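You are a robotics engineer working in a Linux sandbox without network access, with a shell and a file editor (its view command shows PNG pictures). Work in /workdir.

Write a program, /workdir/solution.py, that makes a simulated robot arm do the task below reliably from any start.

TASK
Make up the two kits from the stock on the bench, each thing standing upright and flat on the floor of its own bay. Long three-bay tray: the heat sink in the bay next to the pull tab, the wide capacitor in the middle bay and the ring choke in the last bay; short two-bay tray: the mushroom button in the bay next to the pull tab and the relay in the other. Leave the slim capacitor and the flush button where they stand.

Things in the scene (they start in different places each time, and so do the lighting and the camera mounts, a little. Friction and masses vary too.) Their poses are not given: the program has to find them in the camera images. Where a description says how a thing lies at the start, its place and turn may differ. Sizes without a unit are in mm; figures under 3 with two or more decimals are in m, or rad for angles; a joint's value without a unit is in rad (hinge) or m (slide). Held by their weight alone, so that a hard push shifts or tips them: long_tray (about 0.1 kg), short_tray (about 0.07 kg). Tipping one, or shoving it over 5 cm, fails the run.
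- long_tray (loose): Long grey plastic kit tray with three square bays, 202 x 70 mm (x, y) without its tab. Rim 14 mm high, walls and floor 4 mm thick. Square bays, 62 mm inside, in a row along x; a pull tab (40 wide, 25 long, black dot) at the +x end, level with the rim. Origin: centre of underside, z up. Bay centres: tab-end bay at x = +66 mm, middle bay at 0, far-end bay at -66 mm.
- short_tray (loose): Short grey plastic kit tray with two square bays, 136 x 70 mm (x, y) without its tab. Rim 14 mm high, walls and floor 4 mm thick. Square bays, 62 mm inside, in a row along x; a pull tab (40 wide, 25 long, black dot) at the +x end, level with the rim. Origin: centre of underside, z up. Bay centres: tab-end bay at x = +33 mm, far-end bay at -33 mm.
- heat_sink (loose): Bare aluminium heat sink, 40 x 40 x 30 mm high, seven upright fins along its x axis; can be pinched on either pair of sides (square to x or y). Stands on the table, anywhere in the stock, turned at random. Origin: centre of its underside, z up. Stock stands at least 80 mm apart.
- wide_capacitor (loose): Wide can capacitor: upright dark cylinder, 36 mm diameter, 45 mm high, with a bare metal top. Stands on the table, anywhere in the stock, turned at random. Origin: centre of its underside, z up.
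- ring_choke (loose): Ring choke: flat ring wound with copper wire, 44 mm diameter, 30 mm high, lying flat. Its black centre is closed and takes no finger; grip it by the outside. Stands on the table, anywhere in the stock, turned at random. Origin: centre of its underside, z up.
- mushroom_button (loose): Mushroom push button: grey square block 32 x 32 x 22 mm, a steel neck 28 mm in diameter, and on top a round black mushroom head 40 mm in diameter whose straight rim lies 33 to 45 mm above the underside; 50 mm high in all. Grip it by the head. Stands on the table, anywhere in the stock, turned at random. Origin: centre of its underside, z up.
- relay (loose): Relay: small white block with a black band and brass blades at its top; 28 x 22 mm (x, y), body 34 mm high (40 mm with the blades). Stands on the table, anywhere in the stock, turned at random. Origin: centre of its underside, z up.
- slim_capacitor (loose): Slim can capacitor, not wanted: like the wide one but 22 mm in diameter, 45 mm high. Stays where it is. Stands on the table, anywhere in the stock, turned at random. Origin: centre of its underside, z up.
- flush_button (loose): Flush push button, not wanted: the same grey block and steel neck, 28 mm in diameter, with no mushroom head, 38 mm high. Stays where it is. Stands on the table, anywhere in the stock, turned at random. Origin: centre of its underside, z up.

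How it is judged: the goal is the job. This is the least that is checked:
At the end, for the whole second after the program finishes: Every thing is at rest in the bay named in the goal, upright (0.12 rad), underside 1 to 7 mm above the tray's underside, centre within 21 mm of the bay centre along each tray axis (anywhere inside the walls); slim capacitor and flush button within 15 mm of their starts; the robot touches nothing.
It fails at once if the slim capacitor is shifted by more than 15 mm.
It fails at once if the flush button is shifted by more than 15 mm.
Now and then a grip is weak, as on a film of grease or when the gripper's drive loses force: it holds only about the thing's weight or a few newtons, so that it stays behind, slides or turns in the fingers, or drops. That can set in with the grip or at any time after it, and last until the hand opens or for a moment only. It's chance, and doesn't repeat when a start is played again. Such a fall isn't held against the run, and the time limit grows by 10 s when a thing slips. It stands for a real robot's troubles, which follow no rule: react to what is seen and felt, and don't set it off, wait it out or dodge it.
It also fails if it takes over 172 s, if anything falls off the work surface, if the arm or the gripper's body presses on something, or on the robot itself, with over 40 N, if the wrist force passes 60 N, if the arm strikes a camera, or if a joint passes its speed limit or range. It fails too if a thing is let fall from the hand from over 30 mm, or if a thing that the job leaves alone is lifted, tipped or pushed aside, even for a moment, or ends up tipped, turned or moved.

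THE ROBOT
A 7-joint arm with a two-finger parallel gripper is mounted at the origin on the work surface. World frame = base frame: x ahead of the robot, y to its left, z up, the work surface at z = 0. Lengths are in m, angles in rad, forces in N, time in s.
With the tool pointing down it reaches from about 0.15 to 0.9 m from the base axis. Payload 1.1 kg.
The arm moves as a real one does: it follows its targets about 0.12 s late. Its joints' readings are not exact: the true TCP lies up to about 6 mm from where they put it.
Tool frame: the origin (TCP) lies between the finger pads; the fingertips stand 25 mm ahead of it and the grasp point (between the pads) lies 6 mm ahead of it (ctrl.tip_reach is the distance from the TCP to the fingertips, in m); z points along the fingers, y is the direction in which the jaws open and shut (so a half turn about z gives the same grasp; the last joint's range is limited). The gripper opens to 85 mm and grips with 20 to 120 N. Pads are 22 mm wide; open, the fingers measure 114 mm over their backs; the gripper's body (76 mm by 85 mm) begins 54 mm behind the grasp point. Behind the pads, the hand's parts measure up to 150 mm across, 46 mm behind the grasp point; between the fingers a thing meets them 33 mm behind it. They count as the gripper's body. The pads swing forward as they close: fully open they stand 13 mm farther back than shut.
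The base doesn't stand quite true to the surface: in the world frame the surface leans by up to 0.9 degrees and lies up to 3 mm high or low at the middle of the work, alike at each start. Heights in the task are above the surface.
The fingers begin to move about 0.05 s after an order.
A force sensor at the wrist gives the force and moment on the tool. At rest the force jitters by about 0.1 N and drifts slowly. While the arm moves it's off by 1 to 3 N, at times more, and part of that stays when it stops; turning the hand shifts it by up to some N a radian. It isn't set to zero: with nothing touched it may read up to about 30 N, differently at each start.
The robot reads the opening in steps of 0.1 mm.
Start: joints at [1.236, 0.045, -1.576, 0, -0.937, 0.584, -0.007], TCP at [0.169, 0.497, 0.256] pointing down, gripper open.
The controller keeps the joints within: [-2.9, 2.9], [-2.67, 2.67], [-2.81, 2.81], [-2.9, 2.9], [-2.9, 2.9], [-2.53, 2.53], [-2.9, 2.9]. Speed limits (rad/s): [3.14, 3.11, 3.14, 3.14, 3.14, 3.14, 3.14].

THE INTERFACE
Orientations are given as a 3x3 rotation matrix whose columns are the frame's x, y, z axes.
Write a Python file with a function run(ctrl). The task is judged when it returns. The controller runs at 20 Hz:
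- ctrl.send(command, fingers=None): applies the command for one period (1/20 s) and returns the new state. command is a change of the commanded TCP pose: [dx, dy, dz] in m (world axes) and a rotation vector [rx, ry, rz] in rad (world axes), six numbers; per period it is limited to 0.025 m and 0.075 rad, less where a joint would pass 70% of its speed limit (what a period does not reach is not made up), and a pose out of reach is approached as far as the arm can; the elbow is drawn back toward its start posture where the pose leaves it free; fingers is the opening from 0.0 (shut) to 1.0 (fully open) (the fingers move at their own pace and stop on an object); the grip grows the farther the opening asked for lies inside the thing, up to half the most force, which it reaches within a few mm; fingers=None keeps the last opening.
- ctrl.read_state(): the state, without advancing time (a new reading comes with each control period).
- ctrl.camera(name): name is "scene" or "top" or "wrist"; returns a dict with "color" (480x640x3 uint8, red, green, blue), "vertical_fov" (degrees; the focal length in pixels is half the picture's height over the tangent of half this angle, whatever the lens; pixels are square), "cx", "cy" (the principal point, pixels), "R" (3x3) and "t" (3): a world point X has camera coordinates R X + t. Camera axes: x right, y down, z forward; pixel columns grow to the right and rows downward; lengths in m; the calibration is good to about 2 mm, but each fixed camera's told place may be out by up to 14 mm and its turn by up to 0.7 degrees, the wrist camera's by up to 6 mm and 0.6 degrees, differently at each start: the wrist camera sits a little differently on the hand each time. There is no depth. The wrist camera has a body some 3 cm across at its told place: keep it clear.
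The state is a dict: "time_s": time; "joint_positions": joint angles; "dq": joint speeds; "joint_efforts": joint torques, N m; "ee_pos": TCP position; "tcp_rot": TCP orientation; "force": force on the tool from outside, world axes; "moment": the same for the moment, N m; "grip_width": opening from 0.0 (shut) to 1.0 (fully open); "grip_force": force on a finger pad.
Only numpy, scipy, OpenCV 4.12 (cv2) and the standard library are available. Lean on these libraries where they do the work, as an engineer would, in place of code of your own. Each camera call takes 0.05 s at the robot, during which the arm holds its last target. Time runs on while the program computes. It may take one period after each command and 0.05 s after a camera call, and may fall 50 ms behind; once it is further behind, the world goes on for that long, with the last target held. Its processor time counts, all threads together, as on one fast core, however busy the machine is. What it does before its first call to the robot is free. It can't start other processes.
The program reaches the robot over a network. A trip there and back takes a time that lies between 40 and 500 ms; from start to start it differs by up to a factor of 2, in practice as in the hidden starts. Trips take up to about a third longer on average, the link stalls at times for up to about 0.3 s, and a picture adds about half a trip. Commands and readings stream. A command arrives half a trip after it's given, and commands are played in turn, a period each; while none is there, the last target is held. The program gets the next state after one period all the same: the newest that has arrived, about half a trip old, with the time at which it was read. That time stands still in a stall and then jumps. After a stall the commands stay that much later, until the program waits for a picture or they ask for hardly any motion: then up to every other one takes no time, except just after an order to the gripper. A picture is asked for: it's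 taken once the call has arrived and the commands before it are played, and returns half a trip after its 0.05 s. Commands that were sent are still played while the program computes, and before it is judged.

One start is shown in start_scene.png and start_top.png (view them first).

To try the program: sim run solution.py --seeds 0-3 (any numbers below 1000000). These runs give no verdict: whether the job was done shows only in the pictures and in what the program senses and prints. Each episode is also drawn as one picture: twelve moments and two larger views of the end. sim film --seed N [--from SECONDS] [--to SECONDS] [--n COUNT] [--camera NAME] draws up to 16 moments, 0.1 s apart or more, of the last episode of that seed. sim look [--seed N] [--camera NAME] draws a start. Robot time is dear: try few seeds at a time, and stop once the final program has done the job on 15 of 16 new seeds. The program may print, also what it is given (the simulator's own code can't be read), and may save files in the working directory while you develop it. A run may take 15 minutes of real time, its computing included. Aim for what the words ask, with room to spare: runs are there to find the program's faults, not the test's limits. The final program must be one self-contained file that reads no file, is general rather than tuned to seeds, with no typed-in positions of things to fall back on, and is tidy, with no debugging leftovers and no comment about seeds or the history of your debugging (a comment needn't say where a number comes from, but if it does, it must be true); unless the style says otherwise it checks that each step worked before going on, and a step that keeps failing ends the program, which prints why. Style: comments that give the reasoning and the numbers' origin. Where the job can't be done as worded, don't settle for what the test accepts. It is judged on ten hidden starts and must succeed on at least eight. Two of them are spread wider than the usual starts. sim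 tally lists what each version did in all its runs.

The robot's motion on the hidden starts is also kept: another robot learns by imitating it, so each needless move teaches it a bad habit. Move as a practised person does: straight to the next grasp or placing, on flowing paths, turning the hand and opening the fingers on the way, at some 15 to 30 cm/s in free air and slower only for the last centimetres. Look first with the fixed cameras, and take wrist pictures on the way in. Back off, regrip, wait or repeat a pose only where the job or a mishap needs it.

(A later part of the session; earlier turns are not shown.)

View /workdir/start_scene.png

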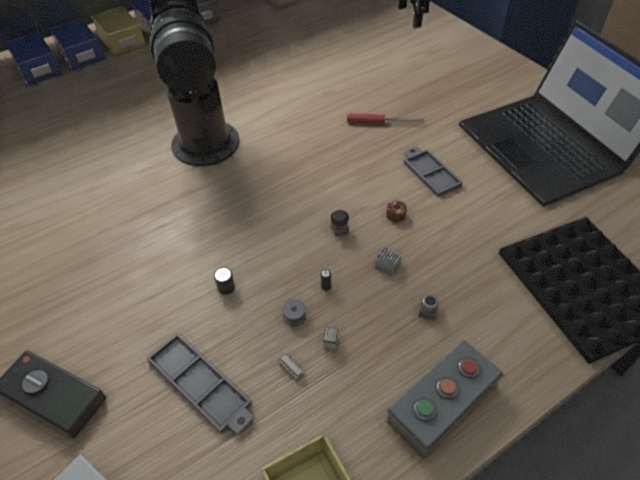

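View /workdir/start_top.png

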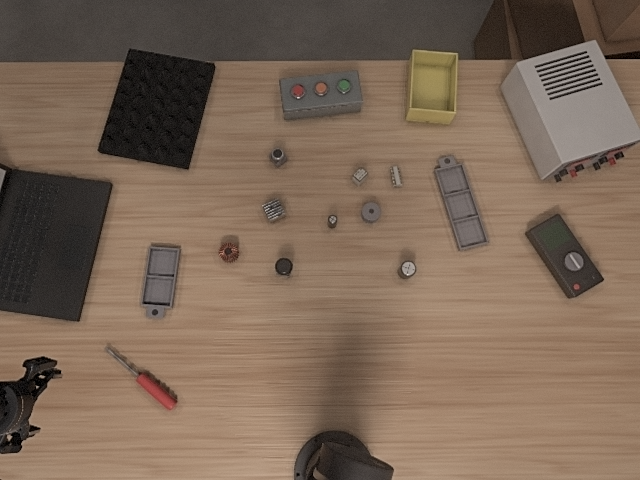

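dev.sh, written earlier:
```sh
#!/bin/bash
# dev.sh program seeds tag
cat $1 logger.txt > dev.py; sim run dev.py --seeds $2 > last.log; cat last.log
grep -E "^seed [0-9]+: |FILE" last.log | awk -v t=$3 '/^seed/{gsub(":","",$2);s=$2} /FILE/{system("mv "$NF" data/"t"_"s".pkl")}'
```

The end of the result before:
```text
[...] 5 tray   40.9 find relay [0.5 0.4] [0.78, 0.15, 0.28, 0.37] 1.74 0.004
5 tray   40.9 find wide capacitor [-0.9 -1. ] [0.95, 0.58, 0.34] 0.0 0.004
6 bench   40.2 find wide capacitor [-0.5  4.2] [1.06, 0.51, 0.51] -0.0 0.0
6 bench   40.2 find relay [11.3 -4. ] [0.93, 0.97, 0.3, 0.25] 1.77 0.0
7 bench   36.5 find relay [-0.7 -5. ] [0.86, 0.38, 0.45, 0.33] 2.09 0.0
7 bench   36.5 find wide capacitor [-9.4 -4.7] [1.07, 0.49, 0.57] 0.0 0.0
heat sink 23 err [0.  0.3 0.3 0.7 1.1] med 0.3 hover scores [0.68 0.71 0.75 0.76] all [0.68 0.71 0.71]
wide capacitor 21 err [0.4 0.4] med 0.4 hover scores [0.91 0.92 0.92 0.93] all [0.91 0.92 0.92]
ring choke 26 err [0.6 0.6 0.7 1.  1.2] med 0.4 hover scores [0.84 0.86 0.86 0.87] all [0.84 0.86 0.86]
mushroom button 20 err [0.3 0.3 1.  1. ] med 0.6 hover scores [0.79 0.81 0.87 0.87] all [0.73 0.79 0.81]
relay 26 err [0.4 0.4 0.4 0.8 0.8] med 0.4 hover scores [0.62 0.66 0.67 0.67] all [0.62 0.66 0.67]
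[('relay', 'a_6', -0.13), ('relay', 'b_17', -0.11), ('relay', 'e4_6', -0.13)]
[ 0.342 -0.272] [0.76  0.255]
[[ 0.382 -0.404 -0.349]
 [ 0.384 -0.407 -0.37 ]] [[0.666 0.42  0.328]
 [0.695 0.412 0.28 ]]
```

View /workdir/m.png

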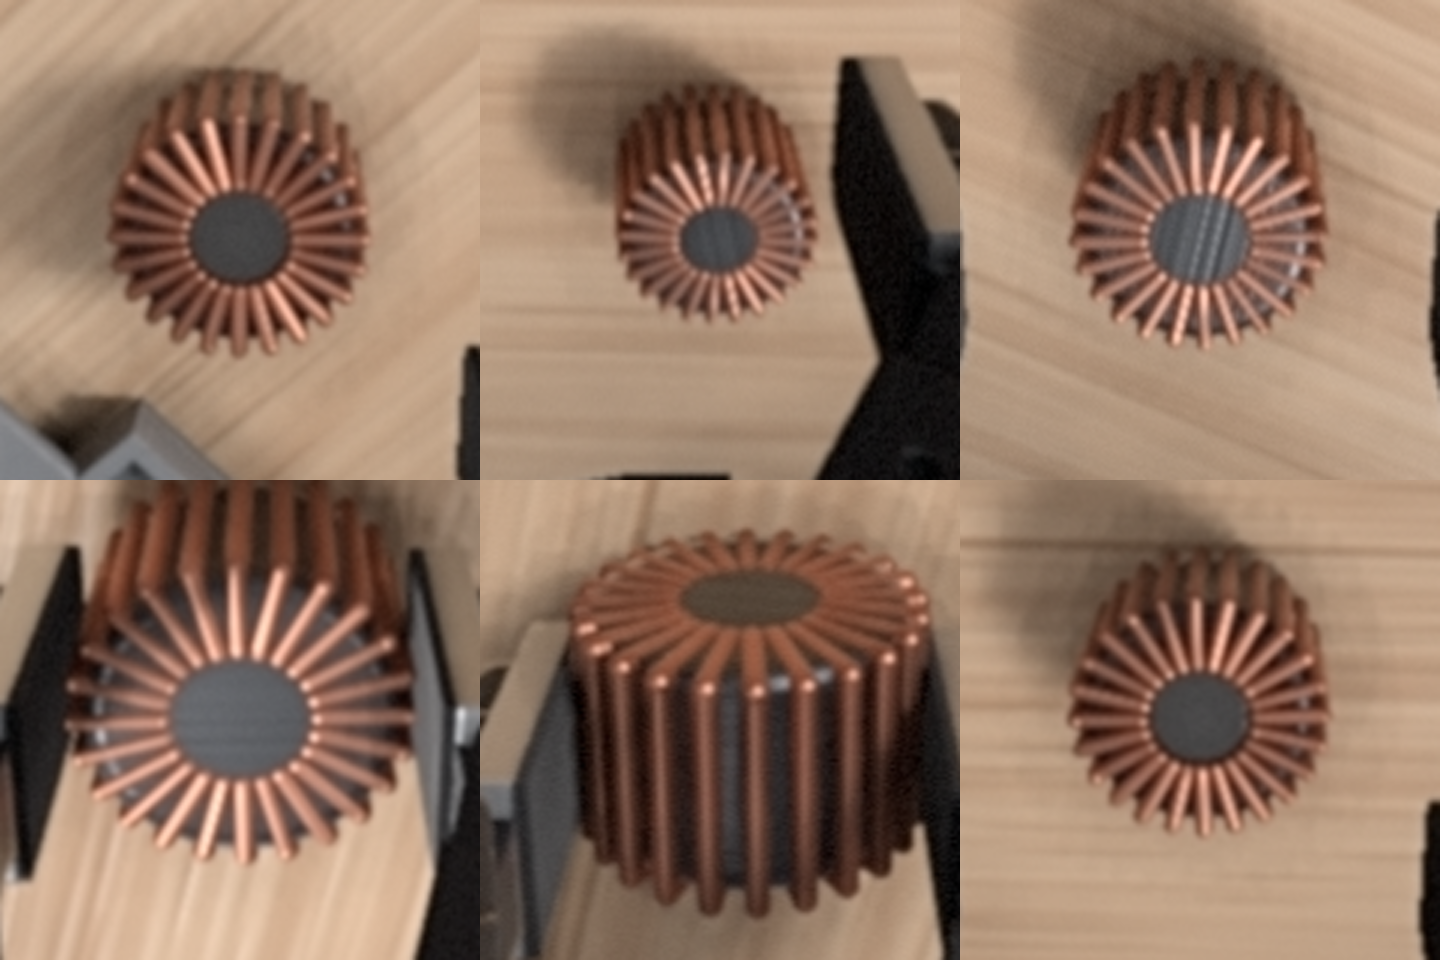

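```bash
cd /workdir && python3 t27.py "heat sink" | grep sink
```

View /workdir/m.png

```text
heat sink 16 off [ 6.4  7.1  7.1 18.6] score [0.72 0.82 0.83] margin [0.13 0.34 0.35 0.39] hover [[0.29, 0.89, 0.43]]
```

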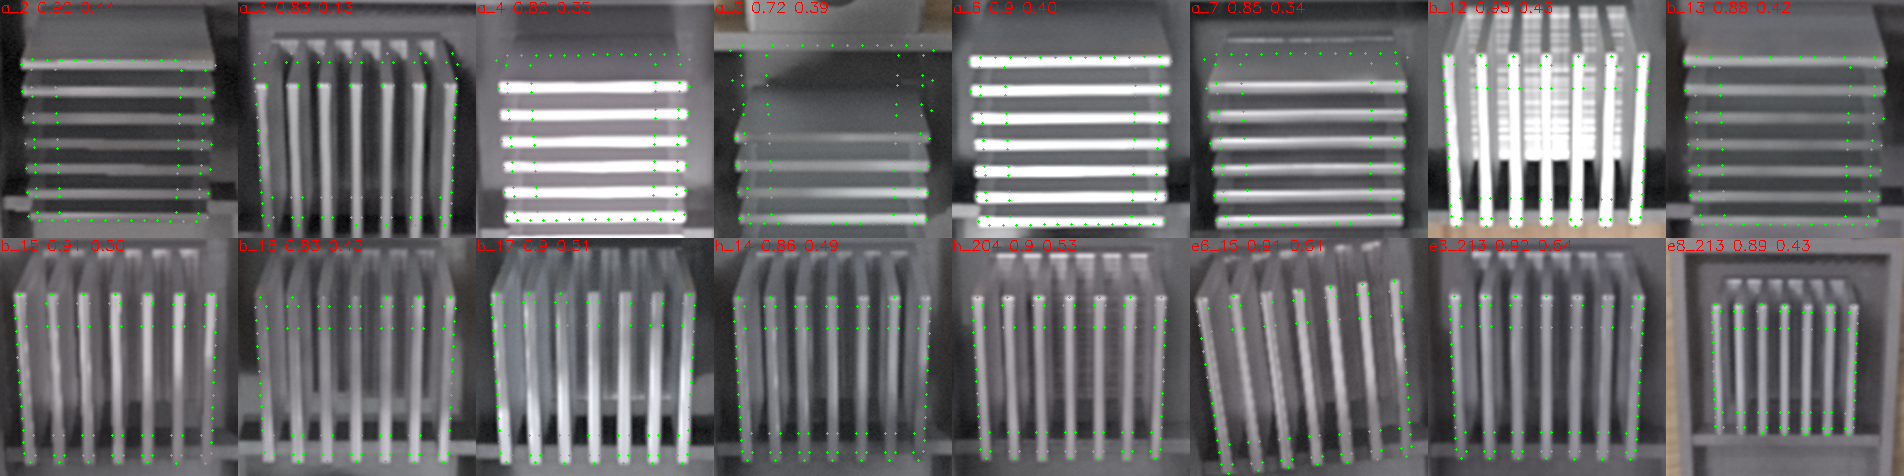

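```bash
cd /workdir && python3 - <<'E'
from sub import sub
sub('src/f_task.py',('''        found = []
        for kind in kinds:
            match = search(view, kind.outline, np.r_[xy, bench(xy) + kind.face], reach, kind.yaws)
            # On or beside a tray it is gripped as from the tray's floor, which clears the rim.
            base = FLOOR * any(tray.covers(match.centre[:2], 0.03 * thing.disturbed)
                               for tray in self.trays.values())
''','''
        def base_at(point):
            # On or beside a tray it is gripped as from the tray's floor, which clears the rim.
            return FLOOR * any(tray.covers(point, 0.03 * thing.disturbed) for tray in self.trays.values())

        found, level = [], bench(xy) + base_at(xy)
        for kind in kinds:
            match = search(view, kind.outline, np.r_[xy, level + kind.face], reach, kind.yaws)
            base = base_at(match.centre[:2])
'''))
E
python3 build.py; python3 t27.py "heat sink"; python3 t25.py
```

```text
mushroom button 18 off [1.2 1.6 1.6 3.1] score [0.62 0.62 0.65] margin [0.08 0.1  0.14 0.14] hover [[1.56, 0.73, 0.22], [0.97, 0.76, 0.27]]
heat sink 16 off [1.6 6.  6.4 6.4] score [0.79 0.81 0.82] margin [0.35 0.4  0.43 0.44] hover [[0.29, 0.89, 0.43]]
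relay 17 off [1.9 2.5 3.5 3.9] score [0.74 0.74 0.75] margin [0.22 0.26 0.29 0.29] hover [[1.85, 0.81, 0.51], [1.56, 0.75, 0.29]]
wide capacitor 18 off [3.1 3.2 3.4 3.9] score [0.85 0.87 0.89] margin [0.13 0.17 0.2  0.24] hover [[3.06, 0.89, 0.24], [3.87, 0.92, 0.3]]
ring choke 16 off [1.6 1.7 2.2 3.4] score [0.91 0.92 0.92] margin [0.21 0.23 0.24 0.26] hover [[2.22, 0.93, 0.35]]
   20.3 find heat sink [-1.3  0.9] [0.89, 0.45, 0.19] 2.9 0.004
   20.3 find heat sink [-8.5  2.6] [0.87, 0.39, 0.2] 2.9 0.004
   20.3 find heat sink [-7.8  2.6] [0.79, 0.3, 0.07] 2.93 0.004
```

```bash
cd /workdir && cat > t29.py <<'E'
from t18 import *
ims=[]
for n in ('a_3','a_4','a_5','a_7'):
    j,V=load(n);tray,bay=j.goal(j.things['heat sink'])
    v=[v for v in V if np.linalg.norm(v.tcp[:2]-bay)<.028 and v.tcp[2]<.06][0];tray.xy=tray.xy+v.tcp[:2]-bay
    th=test(j,v,'heat sink',v.tcp[:2],.026);q=th.kind
    m=refine(v,q.outline,Match(np.r_[v.tcp[:2],th.face[2]],th.yaw,0));print(m,v.tcp)
    p=v.project(np.c_[placed(q.outline,th.yaw)[0],q.outline[:,5]]+th.face);c=p.mean(0)
    im=cv2.resize(cv2.getRectSubPix((v.rgb[...,::-1]*(.5+.5*v.clear[...,None])).astype('u1'),(220,220),tuple(c)),None,fx=2.2,fy=2.2,interpolation=cv2.INTER_CUBIC)
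    for a in (p-c)*2.2+242: cv2.circle(im,tuple(a.astype(int)),1,(0,255,0),-1)
    ims.append(im)
grid(ims,4,'m2.png')
E
python3 t29.py
```

View /workdir/m2.png

```text
   36.3 find heat sink [0.1 0. ] [0.92, 0.36, 0.27] 0.19 0.004
Match(centre=array([0.58 , 0.188, 0.03 ]), yaw=np.float64(0.188448215073042), score=np.float32(0.8248434), visible=np.float64(0.8584070796460177)) [0.58  0.188 0.037]
   37.4 find heat sink [6.2 1.4] [0.82, 0.47, 0.21] 1.79 0.004
Match(centre=array([0.479, 0.219, 0.031]), yaw=np.float64(-1.3465593265205045), score=np.float32(0.75141233), visible=np.float64(0.7787610619469026)) [0.479 0.219 0.039]
   40.9 find heat sink [ 6.  -0.8] [0.79, 0.34, 0.23] 1.43 0.004
Match(centre=array([ 0.663, -0.322,  0.028]), yaw=np.float64(1.4306124644402243), score=np.float32(0.73238206), visible=np.float64(0.7964601769911505)) [ 0.663 -0.323  0.035]
   36.5 find heat sink [0.7 0.5] [0.94, 0.48, 0.36] 1.75 0.004
Match(centre=array([ 0.469, -0.296,  0.03 ]), yaw=np.float64(-1.3891766912302632), score=np.float32(0.83530843), visible=np.float64(0.8407079646017699)) [ 0.468 -0.297  0.037]
```

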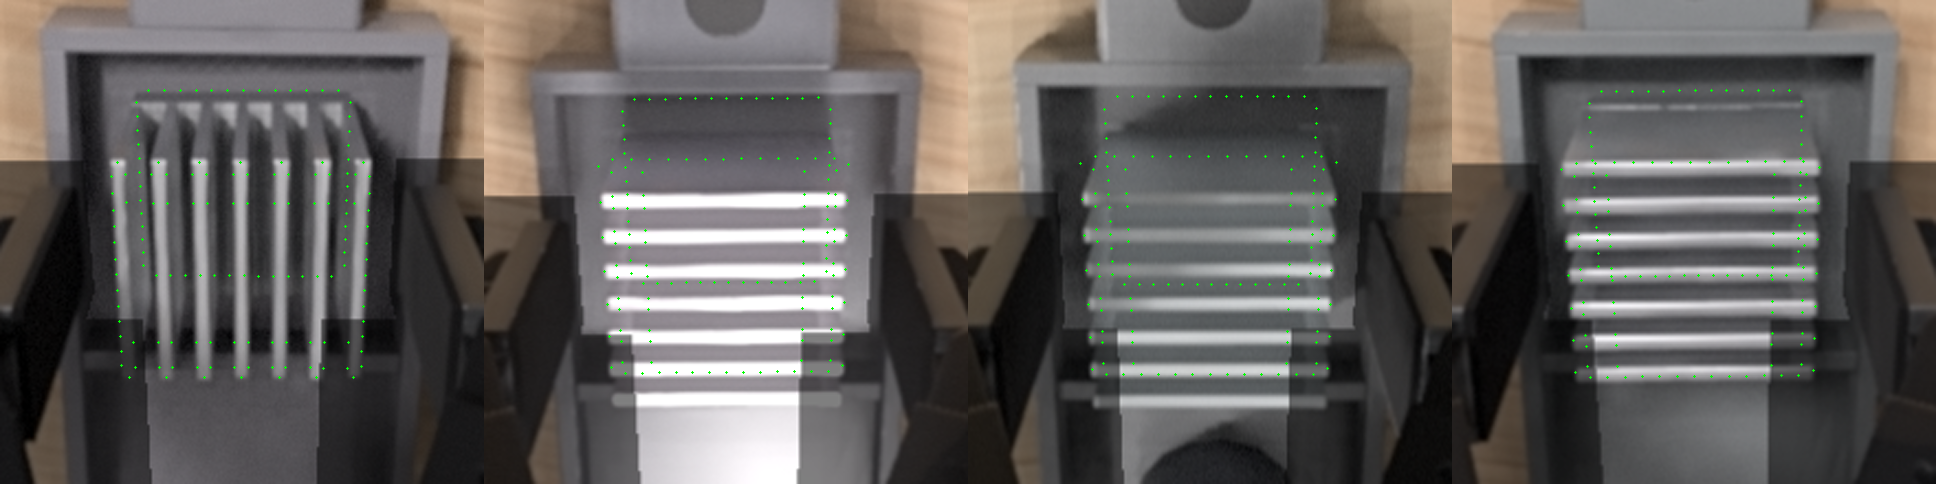

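```bash
cd /workdir && cat dbg.py force.txt > exp6.py; cat >> exp6.py <<'E'
_seated=Job.seated;REDO={'heat sink','relay'}
def seated(self,t):
    s=_seated(self,t)
    if s and t.name in REDO: REDO.remove(t.name);print('REDO');return False
    return s
Job.seated=seated
E
./dev.sh exp6.py 211 e9 | grep -v -E " tray |  shift"
```

```text
seed 211: ran (70.61 s, 0.57 s of it while the program computed)
  peaks (forces smoothed over 0.04 s; joint_speed as a share of its limit): {'wrist_N': 26.11, 'joint_speed': 0.22}
  printed:
       3.5 find relay [6.1 5. ] [0.75, 0.61] 1.54 0.0
       5.1 grip 26.5 63.1
       8.3 released shift 0 0.76 dz -0.2
       9.4 find relay [-0.4 -0.1] [0.8, 0.76, 0.3, 0.2] 1.58 0.004
    REDO
       15.0 grip 26.5 62.9
       18.6 released shift -4 0.68 dz -2.3
       19.8 find relay [0.3 0.3] [0.8, 0.34, 0.3, 0.2] 1.6 0.004
       21.9 find mushroom button [2.2 0.5] [0.93] 0.0 0.0
       23.2 grip 37.3 58.3
    mushroom button: it slipped from the fingers
       25.2 find mushroom button [2.7 0.1] [0.96, 0.48] 0.0 0.0
       26.2 find mushroom button [0.3 0.7] [0.91, 0.59] -0.0 0.0
       27.5 grip 38.1 30.6
    mushroom button: the grip is weak (31 N), gripping afresh
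       28.4 grip 37.3 60.2
       33.5 released shift 0 0.76 dz -2.5
       34.5 find mushroom button [-0.   0.4] [0.72, 0.6] 0.0 0.004
       36.8 find wide capacitor [1.1 0.3] [0.93] 0.0 0.0
       38.2 grip 34.2 61.0
    wide capacitor: it has moved in the fingers
       43.4 released shift 0 0.79 dz 3.4
       44.5 find wide capacitor [ 0.2 -0. ] [0.89, 0.64, 0.19] 0.0 0.004
       45.9 find ring choke [ 1.1 -1. ] [0.91] 0.0 0.0
       47.3 grip 41.7 61.0
       50.2 released shift 0 0.80 dz -0.3
       51.3 find ring choke [0.5 0.8] [0.91, 0.67, 0.46] -0.0 0.004
       53.6 find heat sink [ 3.3 -0.6] [0.84] 2.56 0.0
       55.0 grip 38.4 65.5
       58.8 released shift 0 0.63 dz -0.3
       59.9 find heat sink [-0.7  0.1] [0.92, 0.43, 0.2] 3.03 0.004
    REDO
       64.1 grip 38.4 65.3
       68.0 released shift 0 0.62 dz -2.3
       69.1 find heat sink [0.8 0. ] [0.92, 0.48, 0.18] 3.04 0.004
    Both kits are made up.
    FILE data/run_1799225843726845.pkl
seed 211 drawn, picture: /workdir/pics/film_66_211.png
1 run
```

```bash
cd /workdir && python3 trace.py e9_211 22.8 24.3; python3 trace.py e9_211 38.1 40.8 3
```

```text
22.84 [590.2  70.5  47.1] [590.3  70.9  48.4] [-3.2 -5.9 -5. ] w 51.3 F 0.0 32.0
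CAM wrist
23.21 [590.2  70.5  47.1] [590.7  70.9  48.2] [-6.8 -6.7 17.9] w 37.3 F 58.3 
23.26 [590.2  70.5  47.9] [590.7  70.9  48.2] [-6.8 -6.8 17.8] w 37.3 F 58.3 
23.31 [590.2  70.5  50.1] [590.7  70.9  48.2] [-7.  -6.7 17.8] w 37.3 F 58.3 
23.36 [590.2  70.6  53. ] [590.7  70.9  48.2] [-6.9 -6.8 17.8] w 37.3 F 58.3 
23.41 [590.1  70.8  56. ] [590.7  70.9  47.8] [-3.7 -6.1 -5.9] w 37.2 F 61.8 
23.46 [589.9  71.1  59. ] [590.6  70.9  47.8] [-3.6 -6.  -5.4] w 38.1 F 30.9 
23.51 [589.5  71.9  62.7] [590.6  70.9  47.8] [-3.6 -6.1 -5.4] w 39.3 F 7.6 
23.56 [588.6  73.5  67.6] [590.6  70.9  47.8] [-3.4 -5.9 -4.7] w 39.4 F 5.3 
23.61 [587.   76.7  73.3] [590.6  70.9  47.9] [-3.3 -5.9 -5.6] w 39.4 F 5.2 
23.66 [584.3  81.8  78.9] [590.1  70.9  48.8] [-2.8 -5.7 -5.6] w 39.4 F 1.6 
23.71 [580.7  88.8  83.6] [588.7  70.7  50.8] [-3.7 -5.8 -5.3] w 39.3 F 1.8 
23.76 [576.3  97.2  87. ] [587.7  70.6  53.9] [-3.7 -5.5 -5.4] w 39.1 F 2.6 
23.81 [571.2 106.8  89.3] [587.4  70.8  58.1] [-2.9 -6.3 -5.3] w 38.9 F 4.5 
23.86 [565.4 117.9  90.4] [587.2  72.1  63.5] [-2.5 -6.7 -5.1] w 38.4 F 4.9 
23.91 [559.4 129.4  90.6] [586.4  74.9  69.6] [-2.7 -6.8 -5. ] w 32.7 F 0.0 
23.96 [554.9 138.1  90.7] [584.9  79.5  75.9] [-3.1 -6.8 -4.5] w 32.1 F 0.0 
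24.01 [551.9 143.8  90.7] [583.1  86.2  82.3] [-2.9 -7.1 -3.3] w 32.1 F 0.0 
24.06 [550.4 146.7  90.8] [581.1  94.6  88.1] [-2.5 -6.3 -3.7] w 32.1 F 0.0 
24.11 [550.5 145.9  91.1] [577.3 104.3  91.9] [-2.9 -6.4 -3.8] w 32.1 F 0.0 
24.16 [550.6 144.   92.1] [571.7 114.9  94. ] [-3.1 -6.5 -4.2] w 32.1 F 0.0 
24.21 [550.9 140.7  93.7] [565.3 125.5  94.7] [-3.5 -6.1 -4.7] w 32.1 F 0.0 
24.26 [551.4 136.   96.1] [559.5 134.8  94.9] [-4.1 -5.3 -4.7] w 32.1 F 0.0 
38.18 [495.1   0.9  38.4] [495.5   1.2  39.4] [-6.4 -6.4 14.1] w 34.2 F 61.0 
38.23 [495.1   0.9  39.3] [495.5   1.2  39.4] [-6.4 -6.4 14.2] w 34.2 F 61.0 
38.38 [495.1   0.7  47.3] [495.5   1.2  39.4] [-6.3 -6.4 14.2] w 34.2 F 61.0 
38.53 [495.9  -2.4  58.9] [495.5   1.2  39.4] [-5.9 -6.5 11.3] w 34.2 F 60.9 
38.68 [499.9 -19.   74.6] [493.7   1.2  42.3] [-3.4 -5.9 -6.3] w 34.2 F 59.7 
38.83 [507.7 -50.9  81. ] [493.8  -1.5  54.7] [-3.5 -5.6 -5.9] w 34.2 F 59.7 
38.98 [516.9 -88.7  81. ] [499.8 -16.1  72.7] [-3.3 -5.5 -5.1] w 34.2 F 59.7 
39.13 [ 526.1 -126.4   80.8] [508.6 -46.2  83.9] [-3.5 -5.9 -4.5] w 34.2 F 59.6 
39.28 [ 535.3 -164.2   80.6] [515.9 -83.4  85.4] [-4.6 -5.6 -5.3] w 34.2 F 59.7 
39.43 [ 544.4 -202.    80.4] [ 524.7 -121.3   85. ] [-3.6 -5.5 -5.3] w 34.2 F 59.7 
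39.58 [ 553.6 -239.7   80.3] [ 533.8 -159.1   84.8] [-2.7 -5.8 -4.6] w 34.2 F 59.7 
39.73 [ 562.8 -277.5   80.1] [ 542.9 -196.9   84.8] [-3.3 -5.7 -4.9] w 35.5 F 8.3 
39.88 [ 571.9 -314.9   79.9] [ 552.  -234.7   84.7] [-3.8 -6.1 -5.9] w 33.9 F 62.8 
40.03 [ 578.8 -343.1   79.8] [ 561.1 -272.4   84.6] [-2.9 -6.4 -4.9] w 33.9 F 62.7 
40.18 [ 582.5 -358.3   79.7] [ 570.2 -309.7   84.5] [-4.1 -6.4 -5.3] w 33.9 F 62.7 
CAM wrist
40.65 [ 583.2 -361.2   79.7] [ 582.9 -360.6   81.5] [-3.3 -5.9 -5.3] w 33.9 F 62.7 
40.75 [ 583.  -361.7   77. ] [ 582.9 -360.6   81.1] [-3.5 -5.9 -5.3] w 33.9 F 62.7
```

```bash
cd /workdir && python3 - <<'E'
from sub import sub
sub('src/b_things.py',('''    rows = []
    for sign in (-1, 1):
        rows += [(x + u, sign * width / 2, 0, sign, cue, z)
                 for u in np.linspace(-0.44, 0.44, round(length / pitch)) * length]
        rows += [(x + sign * length / 2, u, sign, 0, cue, z)
                 for u in np.linspace(-0.44, 0.44, round(width / pitch)) * width * (width > pitch)]
''','''    def along(side):  # The points stop short of the corners.
        return np.linspace(-0.44, 0.44, round(side / pitch)) * side if side > pitch else [0.0]

    rows = []
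    for sign in (-1, 1):
        rows += [(x + u, sign * width / 2, 0, sign, cue, z) for u in along(length)]
        rows += [(x + sign * length / 2, u, sign, 0, cue, z) for u in along(width)]
'''),('''CUE_WEIGHTS = np.float32([(0, 0, 0), (1, 0, 0), (0, 3, 0), (0, 0, -0.6), (0, 0, 0.6)])  # on a View's three maps
''','''# Each cue as a mix of a View's three maps.
CUE_WEIGHTS = np.float32([(0, 0, 0), (1, 0, 0), (0, 3, 0), (0, 0, -0.6), (0, 0, 0.6)])
'''))
E
python3 build.py; awk 'length>112{print FNR": "length": "$0}' solution.py; grep -n -i -E "DBG|seed|open\(|debug" solution.py; python3 t27.py | cut -c1-110; sed -n '/^class Job/,$p' solution.py | sed -n '75,125p'; sim run solution.py --seeds 300-303 | grep -v drawn; python3 ends.py 300 301 302 303
```

View /workdir/ends.png

```text
mushroom button 18 off [1.2 1.6 1.6 3.1] score [0.62 0.62 0.65] margin [0.08 0.1  0.14 0.14] hover [[1.56, 0.7
heat sink 16 off [1.6 6.  6.4 6.4] score [0.79 0.81 0.82] margin [0.35 0.4  0.43 0.44] hover [[0.29, 0.89, 0.4
relay 17 off [1.9 2.5 3.5 3.9] score [0.74 0.74 0.75] margin [0.22 0.26 0.29 0.29] hover [[1.85, 0.81, 0.51], 
wide capacitor 18 off [3.1 3.2 3.4 3.9] score [0.85 0.87 0.89] margin [0.13 0.17 0.2  0.24] hover [[3.06, 0.89
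ring choke 16 off [1.6 1.7 2.2 3.4] score [0.91 0.92 0.92] margin [0.21 0.23 0.24 0.26] hover [[2.22, 0.93, 0.
            gaps = np.minimum(distance_to_box(local, [0.1, 0.075]),
                              distance_to_box(local - [0.1, 0], [0.07, 0.03])) - obstacles[:, 2]
            if gaps.min() > 0.01 and not any(outlying(xy + d * axes[:, 0]) for d in (-0.1, 0.14)):
                return xy, yaw
        raise Failure(f"there is no room to stand the {thing.name} up")

    # ------------------------------------------------------------- measuring

    def find(self, thing, view, xy, reach):
        """Set the thing's pose from a wrist picture; returns whether it is within reach of xy."""
        kinds = standing(thing.name)
        if thing.disturbed:
            kinds += FALLEN[thing.name]
            for other in self.others(thing):
                view.block(other.face - [0, 0, other.kind.face], other.kind)
            for tray in self.trays.values():
                view.erase(view.wooden, tray.corners())

        def base_at(point):
            # On or beside a tray it is gripped as from the tray's floor, which clears the rim.
            return FLOOR * any(tray.covers(point, 0.03 * thing.disturbed) for tray in self.trays.values())

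        found, level = [], bench(xy) + base_at(xy)
        for kind in kinds:
            match = search(view, kind.outline, np.r_[xy, level + kind.face], reach, kind.yaws)
            base = base_at(match.centre[:2])
            match.centre = view.slide(match.centre, bench(match.centre) + base + kind.face)
            match = refine(view, kind.outline, match)
            score = match.score * min(match.visible / 0.7, 1) - kind.handicap - 0.1 * (kind in thing.mistaken)
            if thing.disturbed and kind.marked is not None:  # Outlines alone confuse a top with other faces.
                marked = shows_marks(view, kind, match)
                score += 0.1 * marked if marked == kind.marked else -0.25
            found.append((score, match, kind, base))
        score, match, kind, base = max(found, key=lambda f: f[0])
        if score < THING_SEEN - 0.05 * thing.disturbed:  # A fallen thing may lean, and so fit less well.
            return False
        if self.survey_error is None:
            self.survey_error = match.centre[:2] - thing.xy
            for item in [*self.things.values(), *self.trays.values()]:
                item.xy = item.xy + self.survey_error
        if kind.period == np.pi:  # The outline cannot tell the ends apart, so keep what is known.
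            match.yaw = thing.yaw + wrap(match.yaw - thing.yaw, np.pi)
        thing.xy, thing.yaw, thing.kind, thing.base = match.centre[:2], match.yaw, kind, base
        return True

    def measure_tray(self, tray, view, held, hang):
        """Set the tray's pose from a wrist picture taken with a thing in the hand."""
        view.block(view.tcp - [0, 0, hang], held.kind)
        for other in self.others(held):
            view.block(other.face - [0, 0, other.kind.face], other.kind)
        outline = tray_outline(tray.bays)
seed 300: ran (38.28 s, 0.21 s of it while the program computed)
  peaks (forces smoothed over 0.04 s; joint_speed as a share of its limit): {'wrist_N': 26.67, 'joint_speed': 0.23}
  printed:
    heat sink: the grip went weak on the way
    Both kits are made up.
seed 301: ran (36.56 s, 0.17 s of it while the program computed)
  peaks (forces smoothed over 0.04 s; joint_speed as a share of its limit): {'wrist_N': 26.35, 'joint_speed': 0.43}
  printed:
    mushroom button: the grip is weak (31 N), gripping afresh
    Both kits are made up.
seed 302: ran (37.91 s, 0.15 s of it while the program computed)
  peaks (forces smoothed over 0.04 s; joint_speed as a share of its limit): {'wrist_N': 27.39, 'joint_speed': 0.28}
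  printed:
    relay: the grip went weak on the way
    Both kits are made up.
seed 303: ran (40.16 s, 0.19 s of it while the program computed)
  peaks (forces smoothed over 0.04 s; joint_speed as a share of its limit): {'wrist_N': 44.77, 'joint_speed': 0.49}
  printed:
    Both kits are made up.
4 run
```

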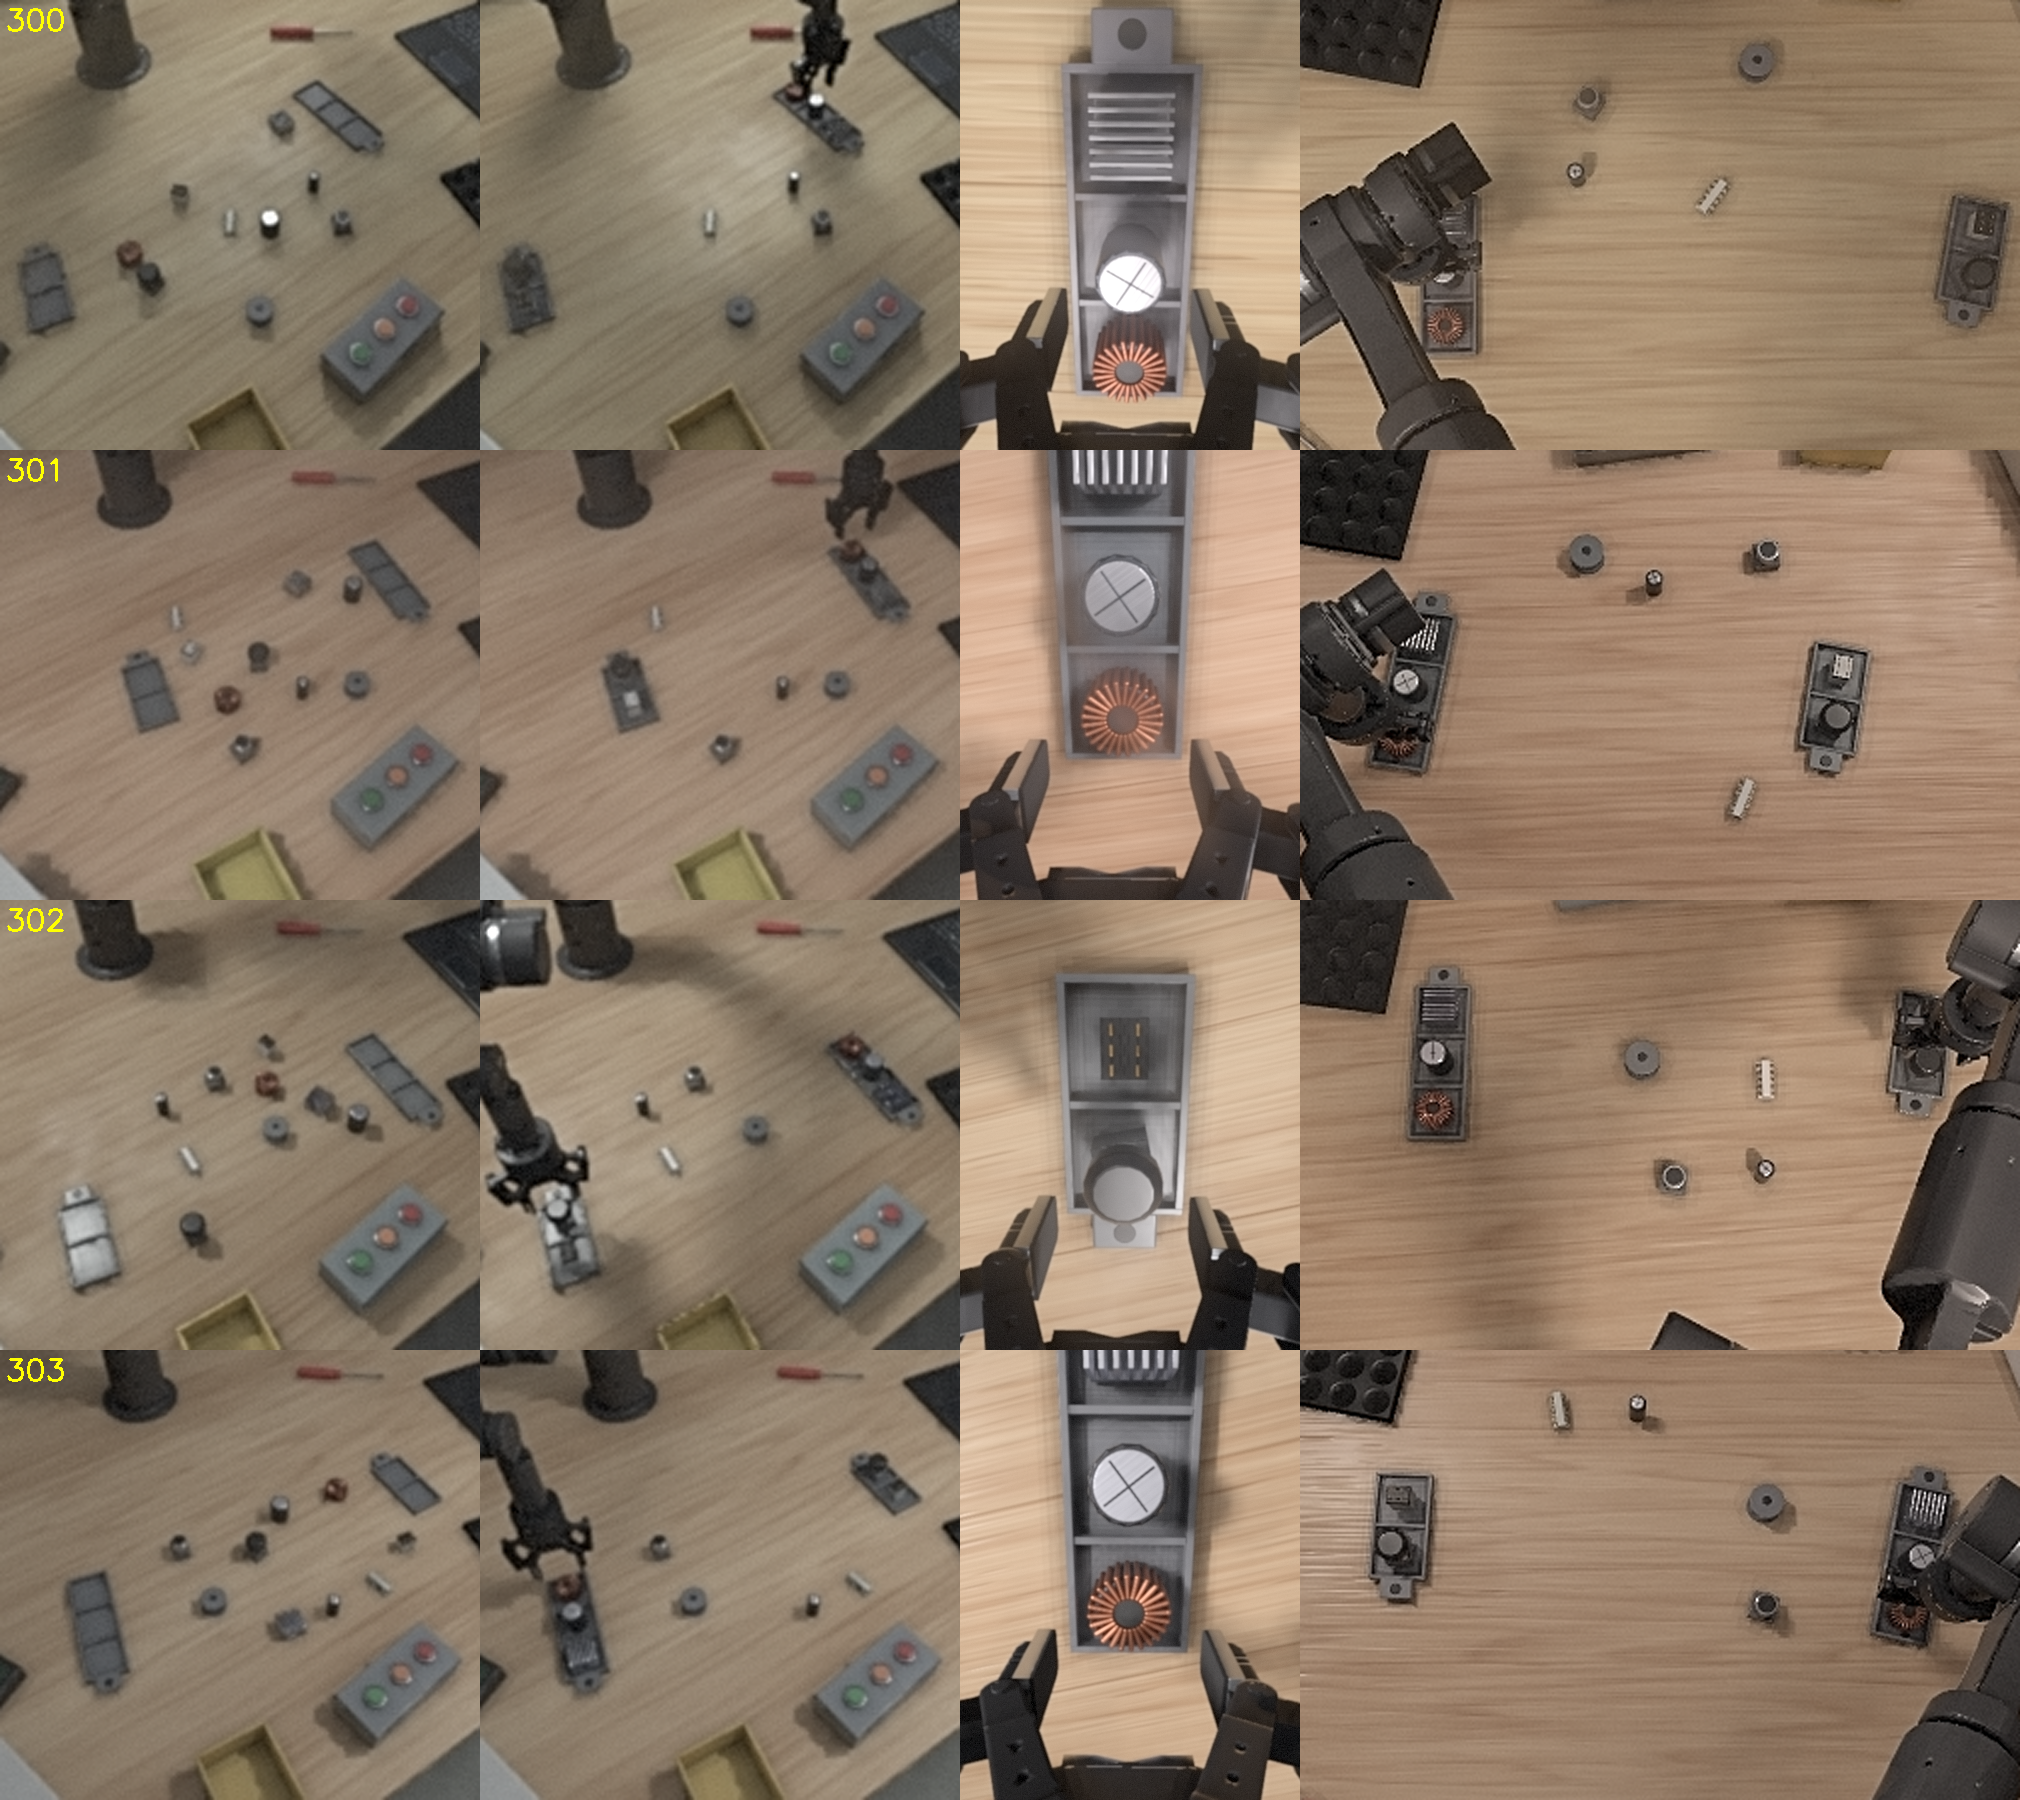

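```bash
cd /workdir && sim film --seed 303 --n 16 --camera wrist --from 4 --to 39.5; cp $(ls -t pics/part_*_303.png | head -1) m.png; ./dev.sh dbg.py 303 h
```

View /workdir/m.png

```text
picture: /workdir/pics/part_7_303.png
seed 303: ran (40.03 s, 0.12 s of it while the program computed)
  peaks (forces smoothed over 0.04 s; joint_speed as a share of its limit): {'wrist_N': 26.21, 'joint_speed': 0.49}
  printed:
       3.8 find wide capacitor [-12.6   1.7] [0.96] 0.0 0.0
       5.3 grip 34.3 60.1
       shift 0 0.90 F 59.7
       8.1 tray [3.5 1.3 0. ] 0.005 0.65
       9.4 released shift 0 0.86 dz -0.4
       11.8 find heat sink [0.3 1.7] [0.74] 2.92 0.0
       13.2 grip 38.4 65.6
       shift 0 0.61 F 63.9
       15.5 tray [ 0.9 -1.1  0. ] -0.005 0.7
       16.8 released shift 0 0.65 dz -0.3
       19.2 find mushroom button [-0.3  2.2] [0.95] 0.0 0.0
       20.5 grip 37.5 59.4
       shift 0 0.78 F 60.1
       22.9 tray [-1.8 -0.8  0. ] -0.008 0.72
       24.1 released shift 0 0.73 dz -0.3
       25.9 find relay [0.1 0.7] [0.75, 0.79] 1.45 0.0
       27.3 grip 26.5 63.4
       shift 0 0.71 F 61.9
       29.0 tray [0.8 0.9 0. ] -0.007 0.73
       30.2 released shift 0 0.65 dz -0.4
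       32.0 find ring choke [4.6 2.9] [0.92] 0.0 0.0
       33.4 grip 41.7 60.8
       shift 0 0.80 F 60.8
       36.5 tray [-0.6 -0.3  0. ] -0.003 0.7
       37.8 released shift 0 0.76 dz -0.3
    Both kits are made up.
    FILE data/run_1799226027445042.pkl
seed 303 drawn, picture: /workdir/pics/film_71_303.png
1 run
```

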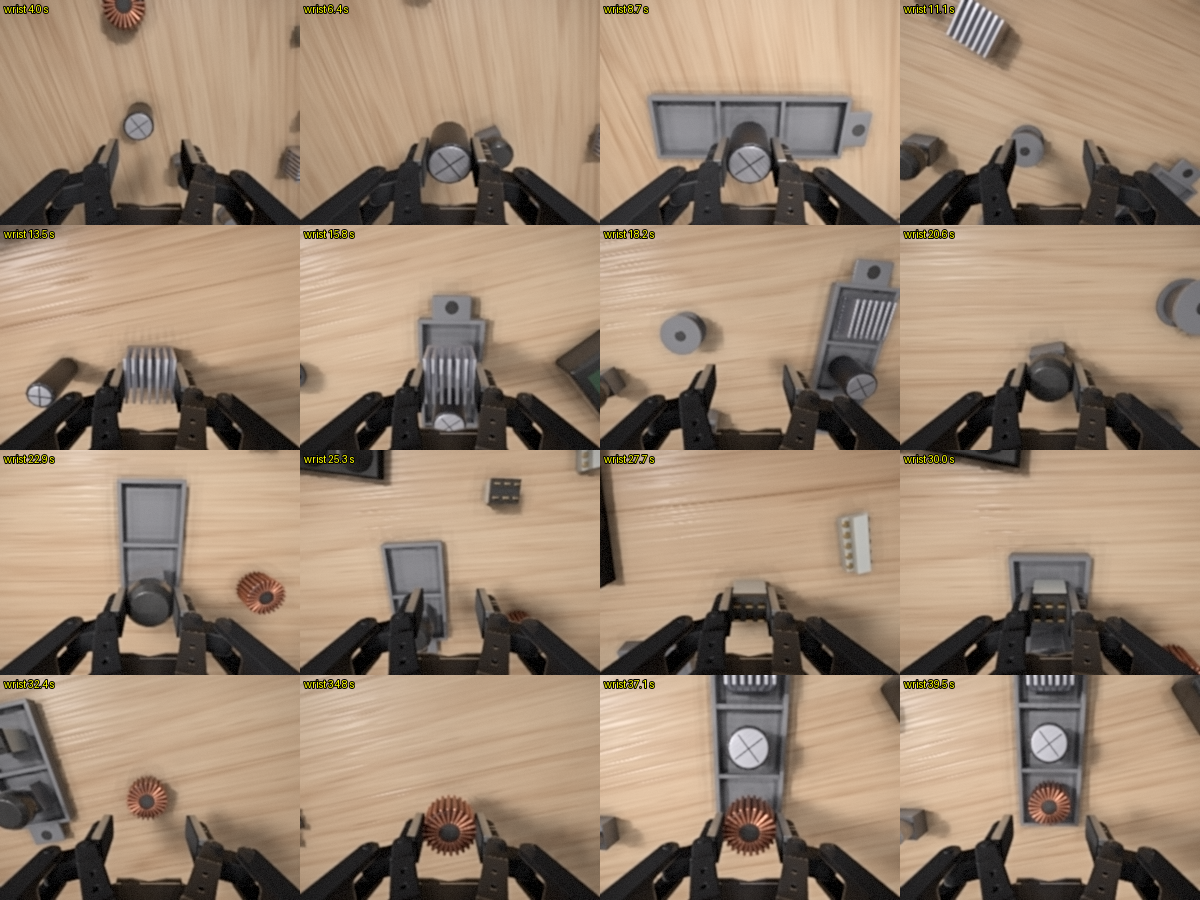

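```bash
cd /workdir && cp solution.py v_d.py && cp src/f_task.py f_task_d.bak && python3 - <<'E'
from sub import sub
sub('src/f_task.py',('''    def carry(self, corners, gentle, wary=False):
        """Move with the thing; returns False if it was stopped by something beneath it.

        A wary move also stops when a grip that went weak is firm again: the
        thing may then hang lower, and would no longer give way on landing.
        """
        arm, force, start = self.arm, self.arm.state["force"][2], len(self.arm.forces)

        def stop():
            caught = wary and min(arm.forces[start:]) < FIRM < arm.forces[-1]
            return self.empty() or caught or arm.state["force"][2] > force + 15

        arrived = arm.move(corners, None, gentle, stop)
''','''    def carry(self, corners, gentle, opening=None):
        """Move with the thing; returns False if it was stopped by something beneath it."""
        arm, force = self.arm, self.arm.state["force"][2]
        arrived = arm.move(corners, opening, gentle, lambda: self.empty() or arm.state["force"][2] > force + 15)
'''),('''            # The arm settles nearly 1 mm above its target, so this just touches the floor.
            if not self.carry([above, floor - [0, 0, 0.001, 0, 0]], (False, True), wary=True):
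                moved = True
                self.feel_down(arm.pose[2] - floor[2] + 0.003)
''','''            # The arm settles nearly 1 mm above its target, so this just touches the floor.
            # The grip is eased so that a thing that slides lower at the last moment gives way.
            moved = not self.carry([above, floor - [0, 0, 0.001, 0, 0]], (False, True), self.eased)
'''))
E
python3 build.py; sed 's/floor - \[0, 0, 0.001, 0, 0\]/floor - [0, 0, 0.008, 0, 0]/' dbg.py > exp7.py; ./dev.sh exp7.py 303 e10 | grep -v -E " tray |  shift"; cat > pk.py <<'E'
import pickle,sys,numpy as np,subprocess
out=subprocess.run(['python3','trace.py',sys.argv[1],'0','200'],capture_output=True,text=True).stdout.splitlines()
for i,l in enumerate(out):
    if l.startswith('CAM') and i>12 and float(out[i-1].split()[-1] or 0)>0 and 'F' in out[i-1]:
        f=float(out[i-6].split('F')[1].split()[0]) if 'F' in out[i-6] else 0
        if 3<f<45: print('\n'.join(out[i-9:i+2]),'\n')
E
python3 pk.py e10_303
```

```text
seed 303: ran (47.08 s, 0.38 s of it while the program computed)
  peaks (forces smoothed over 0.04 s; joint_speed as a share of its limit): {'wrist_N': 55.33, 'joint_speed': 0.48}
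  printed:
       3.8 find wide capacitor [-12.6   1.7] [0.96] 0.0 0.0
       5.3 grip 34.3 60.1
       9.4 released shift -12 0.70 dz -7.0
       10.5 find wide capacitor [-0.2  0.1] [0.97, 0.65, 0.2] -0.0 0.004
       12.7 find heat sink [0.2 1.7] [0.75] 2.92 0.0
       14.1 grip 38.4 65.6
       17.7 released shift 0 0.30 dz -6.7
       18.9 find heat sink [ 1.9 -0.2] [0.89, 0.45, 0.25] 2.9 0.004
       21.1 find mushroom button [-0.3  2.2] [0.95] 0.0 0.0
       22.4 grip 37.5 59.5
       26.1 released shift -11 0.63 dz -6.7
       27.2 find mushroom button [2.  0.2] [0.82, 0.58] -0.0 0.004
       28.7 find relay [0.  0.7] [0.76, 0.8] 1.45 0.0
       30.2 grip 26.5 63.6
    relay: it has moved in the fingers
       34.5 released shift 0 0.55 dz 1.3
       35.6 find relay [0.5 0.5] [0.82, 0.86, 0.22, 0.24] 1.54 0.004
       37.1 find ring choke [4.7 3.2] [0.93] 0.0 0.0
       38.5 grip 41.7 61.1
    ring choke: it has moved in the fingers
       44.5 released shift 0 0.55 dz 0.3
       45.6 find ring choke [0.6 0.7] [0.92, 0.68, 0.47] -0.0 0.004
    Both kits are made up.
    FILE data/run_1799226135496711.pkl
seed 303 drawn, picture: /workdir/pics/film_72_303.png
1 run
8.61 [ 491.3 -321.1   40.7] [ 490.2 -322.9   74.3] [-4.9  6.3  4. ] w 35.1 F 23.7 
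8.66 [ 491.3 -321.1   37.8] [ 490.7 -322.7   68.8] [-5.   6.6  3.8] w 35.1 F 23.7 
8.71 [ 491.3 -321.1   35.7] [ 490.9 -322.2   62.1] [-4.5  6.7  3.7] w 35.1 F 23.7 
8.76 [ 491.3 -321.1   34.8] [ 490.6 -321.5   55.5] [-4.6  6.9  3.5] w 35.1 F 23.7 
8.81 [ 491.3 -321.1   34.8] [ 490.2 -320.9   49.9] [-4.7  6.4  3.1] w 35.1 F 23.7 
8.86 [ 491.3 -321.1   34.8] [ 490.1 -320.5   45.6] [-5.2  6.4  2.4] w 35.1 F 23.7 52.0
8.91 [ 491.3 -321.1   34.8] [ 490.4 -320.5   42.4] [-4.8  6.5  3.8] w 35.1 F 23.8 52.0
8.96 [ 491.3 -321.1   34.8] [ 490.6 -320.8   42. ] [-13.   12.8  53.2] w 35.1 F 27.9 52.0
9.01 [ 491.3 -321.1   34.8] [ 490.6 -320.8   41.9] [-14.2  12.6  54.3] w 35.1 F 27.9 52.0
CAM wrist
9.40 [ 491.3 -321.1   34.8] [ 491.3 -321.1   35. ] [-4.1  6.   3.9] w 52.0 F 0.0  

16.92 [ 556.2 -338.1   34.6] [ 558.5 -337.9   68.8] [-6.7  5.9  3.6] w 39.1 F 29.1 
16.97 [ 556.2 -338.1   31.6] [ 559.3 -338.3   63.7] [-6.1  5.6  4.1] w 39.1 F 29.1 
17.02 [ 556.2 -338.1   29.5] [ 559.  -338.2   57.1] [-6.5  5.5  3.8] w 39.1 F 29.1 
17.07 [ 556.2 -338.1   28.7] [ 558.1 -337.6   50.2] [-6.9  6.4  3.1] w 39.1 F 29.1 
17.12 [ 556.2 -338.1   28.7] [ 557.1 -337.1   44.4] [-6.9  6.   2.7] w 39.1 F 29.1 
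17.17 [ 556.2 -338.1   28.7] [ 556.4 -336.9   40. ] [-6.6  6.   2.5] w 39.1 F 29.1 56.0
17.22 [ 556.2 -338.1   28.7] [ 556.4 -337.    36.7] [-6.4  6.   2.6] w 39.1 F 29.1 56.0
17.27 [ 556.2 -338.1   28.7] [ 556.9 -337.5   36. ] [-14.9  11.3  44.1] w 39.1 F 33.0 56.0
17.32 [ 556.2 -338.1   28.7] [ 557.3 -337.8   36. ] [-13.    9.6  41.8] w 39.1 F 32.7 56.0
CAM wrist
17.71 [ 556.2 -338.1   28.7] [ 557.2 -337.8   29.6] [-6.8  5.7 12.4] w 56.0 F 4.2  

25.29 [508.5 316.6  51.3] [512.3 318.3  86.6] [-5.7  5.6  4.3] w 38.2 F 29.4 
25.34 [508.5 316.6  48.4] [512.1 318.2  81. ] [-6.9  5.9  4.1] w 38.2 F 29.4 
25.39 [508.5 316.6  46.2] [511.1 317.7  74. ] [-6.7  5.4  3.1] w 38.2 F 29.4 
25.44 [508.5 316.6  45.4] [509.8 317.   67. ] [-6.2  5.4  2.2] w 38.2 F 29.4 
25.49 [508.5 316.6  45.4] [508.8 316.5  61.2] [-7.1  5.5  2. ] w 38.2 F 29.4 
25.54 [508.5 316.6  45.4] [508.3 316.3  56.8] [-6.7  5.6  2.4] w 38.2 F 29.4 56.0
25.59 [508.5 316.6  45.4] [508.4 316.4  53.5] [-6.2  5.7  2.9] w 38.2 F 29.4 56.0
25.64 [508.5 316.6  45.4] [508.5 316.7  52.6] [-15.3   0.4  54.4] w 38.4 F 33.3 56.0
25.69 [508.5 316.6  45.4] [508.6 316.7  52.6] [-16.1  -1.   51.9] w 38.4 F 33.0 56.0
CAM wrist
26.08 [508.5 316.6  45.4] [508.9 316.9  45.7] [-6.4  5.6  3.9] w 56.0 F 0.0  

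33.70 [575.3 314.4  41.6] [575.4 314.7  44.3] [-6.3  5.7  3.8] w 27.3 F 21.8 27.2
33.75 [575.3 314.4  41.3] [575.4 314.7  44. ] [-6.2  5.5  3.6] w 27.3 F 21.8 27.2
33.80 [575.3 314.4  41. ] [575.4 314.7  43.7] [-6.1  5.6  5.1] w 27.3 F 22.1 27.2
33.85 [575.3 314.4  40.7] [575.5 314.7  43.6] [-6.7  4.9  8.6] w 27.3 F 22.4 27.2
33.90 [575.3 314.4  40.7] [575.5 314.7  43.6] [-7.   4.7  9.4] w 27.3 F 22.5 
33.95 [575.3 314.4  40.7] [575.5 314.7  43.6] [-7.2  4.3 11.7] w 27.3 F 22.7 44.0
34.00 [575.3 314.4  40.7] [575.5 314.7  43.6] [-7.5  3.9 13.5] w 27.3 F 22.9 44.0
34.05 [575.3 314.4  40.7] [575.5 314.7  43.5] [-7.7  3.6 15.1] w 27.3 F 23.1 44.0
34.10 [575.3 314.4  40.7] [575.6 314.8  43.5] [-8.1  3.3 17. ] w 27.3 F 23.3 44.0
CAM wrist
34.49 [575.3 314.4  40.7] [575.4 314.7  40.9] [-6.3  5.6  3.9] w 44.0 F 0.0  

43.67 [ 427.5 -306.5   37.8] [ 427.6 -306.2   40.5] [-6.8  5.7  2.6] w 42.5 F 28.9 42.4
43.73 [ 427.5 -306.5   37.5] [ 427.6 -306.2   40.2] [-6.8  5.7  2.6] w 42.5 F 28.9 42.4
43.77 [ 427.5 -306.5   37.2] [ 427.7 -306.2   40. ] [-6.3  6.1  5.4] w 42.5 F 29.1 42.4
43.83 [ 427.5 -306.5   36.9] [ 427.7 -306.2   39.9] [-7.6  5.9  9.5] w 42.5 F 29.4 42.4
43.88 [ 427.5 -306.5   36.9] [ 427.7 -306.3   39.9] [-8.1  6.1 11.5] w 42.5 F 29.6 
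43.92 [ 427.5 -306.5   36.9] [ 427.7 -306.3   39.9] [-8.6  6.3 14.1] w 42.5 F 29.8 60.0
43.98 [ 427.5 -306.5   36.9] [ 427.8 -306.3   39.9] [-9.   6.6 16.7] w 42.5 F 29.9 60.0
44.02 [ 427.5 -306.5   36.9] [ 427.8 -306.3   39.9] [-9.5  6.9 19.2] w 42.5 F 30.1 60.0
44.08 [ 427.5 -306.5   36.9] [ 427.8 -306.3   39.8] [-10.    7.2  21.8] w 42.5 F 30.3 60.0
CAM wrist
44.47 [ 427.5 -306.5   36.9] [ 427.7 -306.2   37.4] [-6.7  5.8  4. ] w 59.9 F 0.0
```

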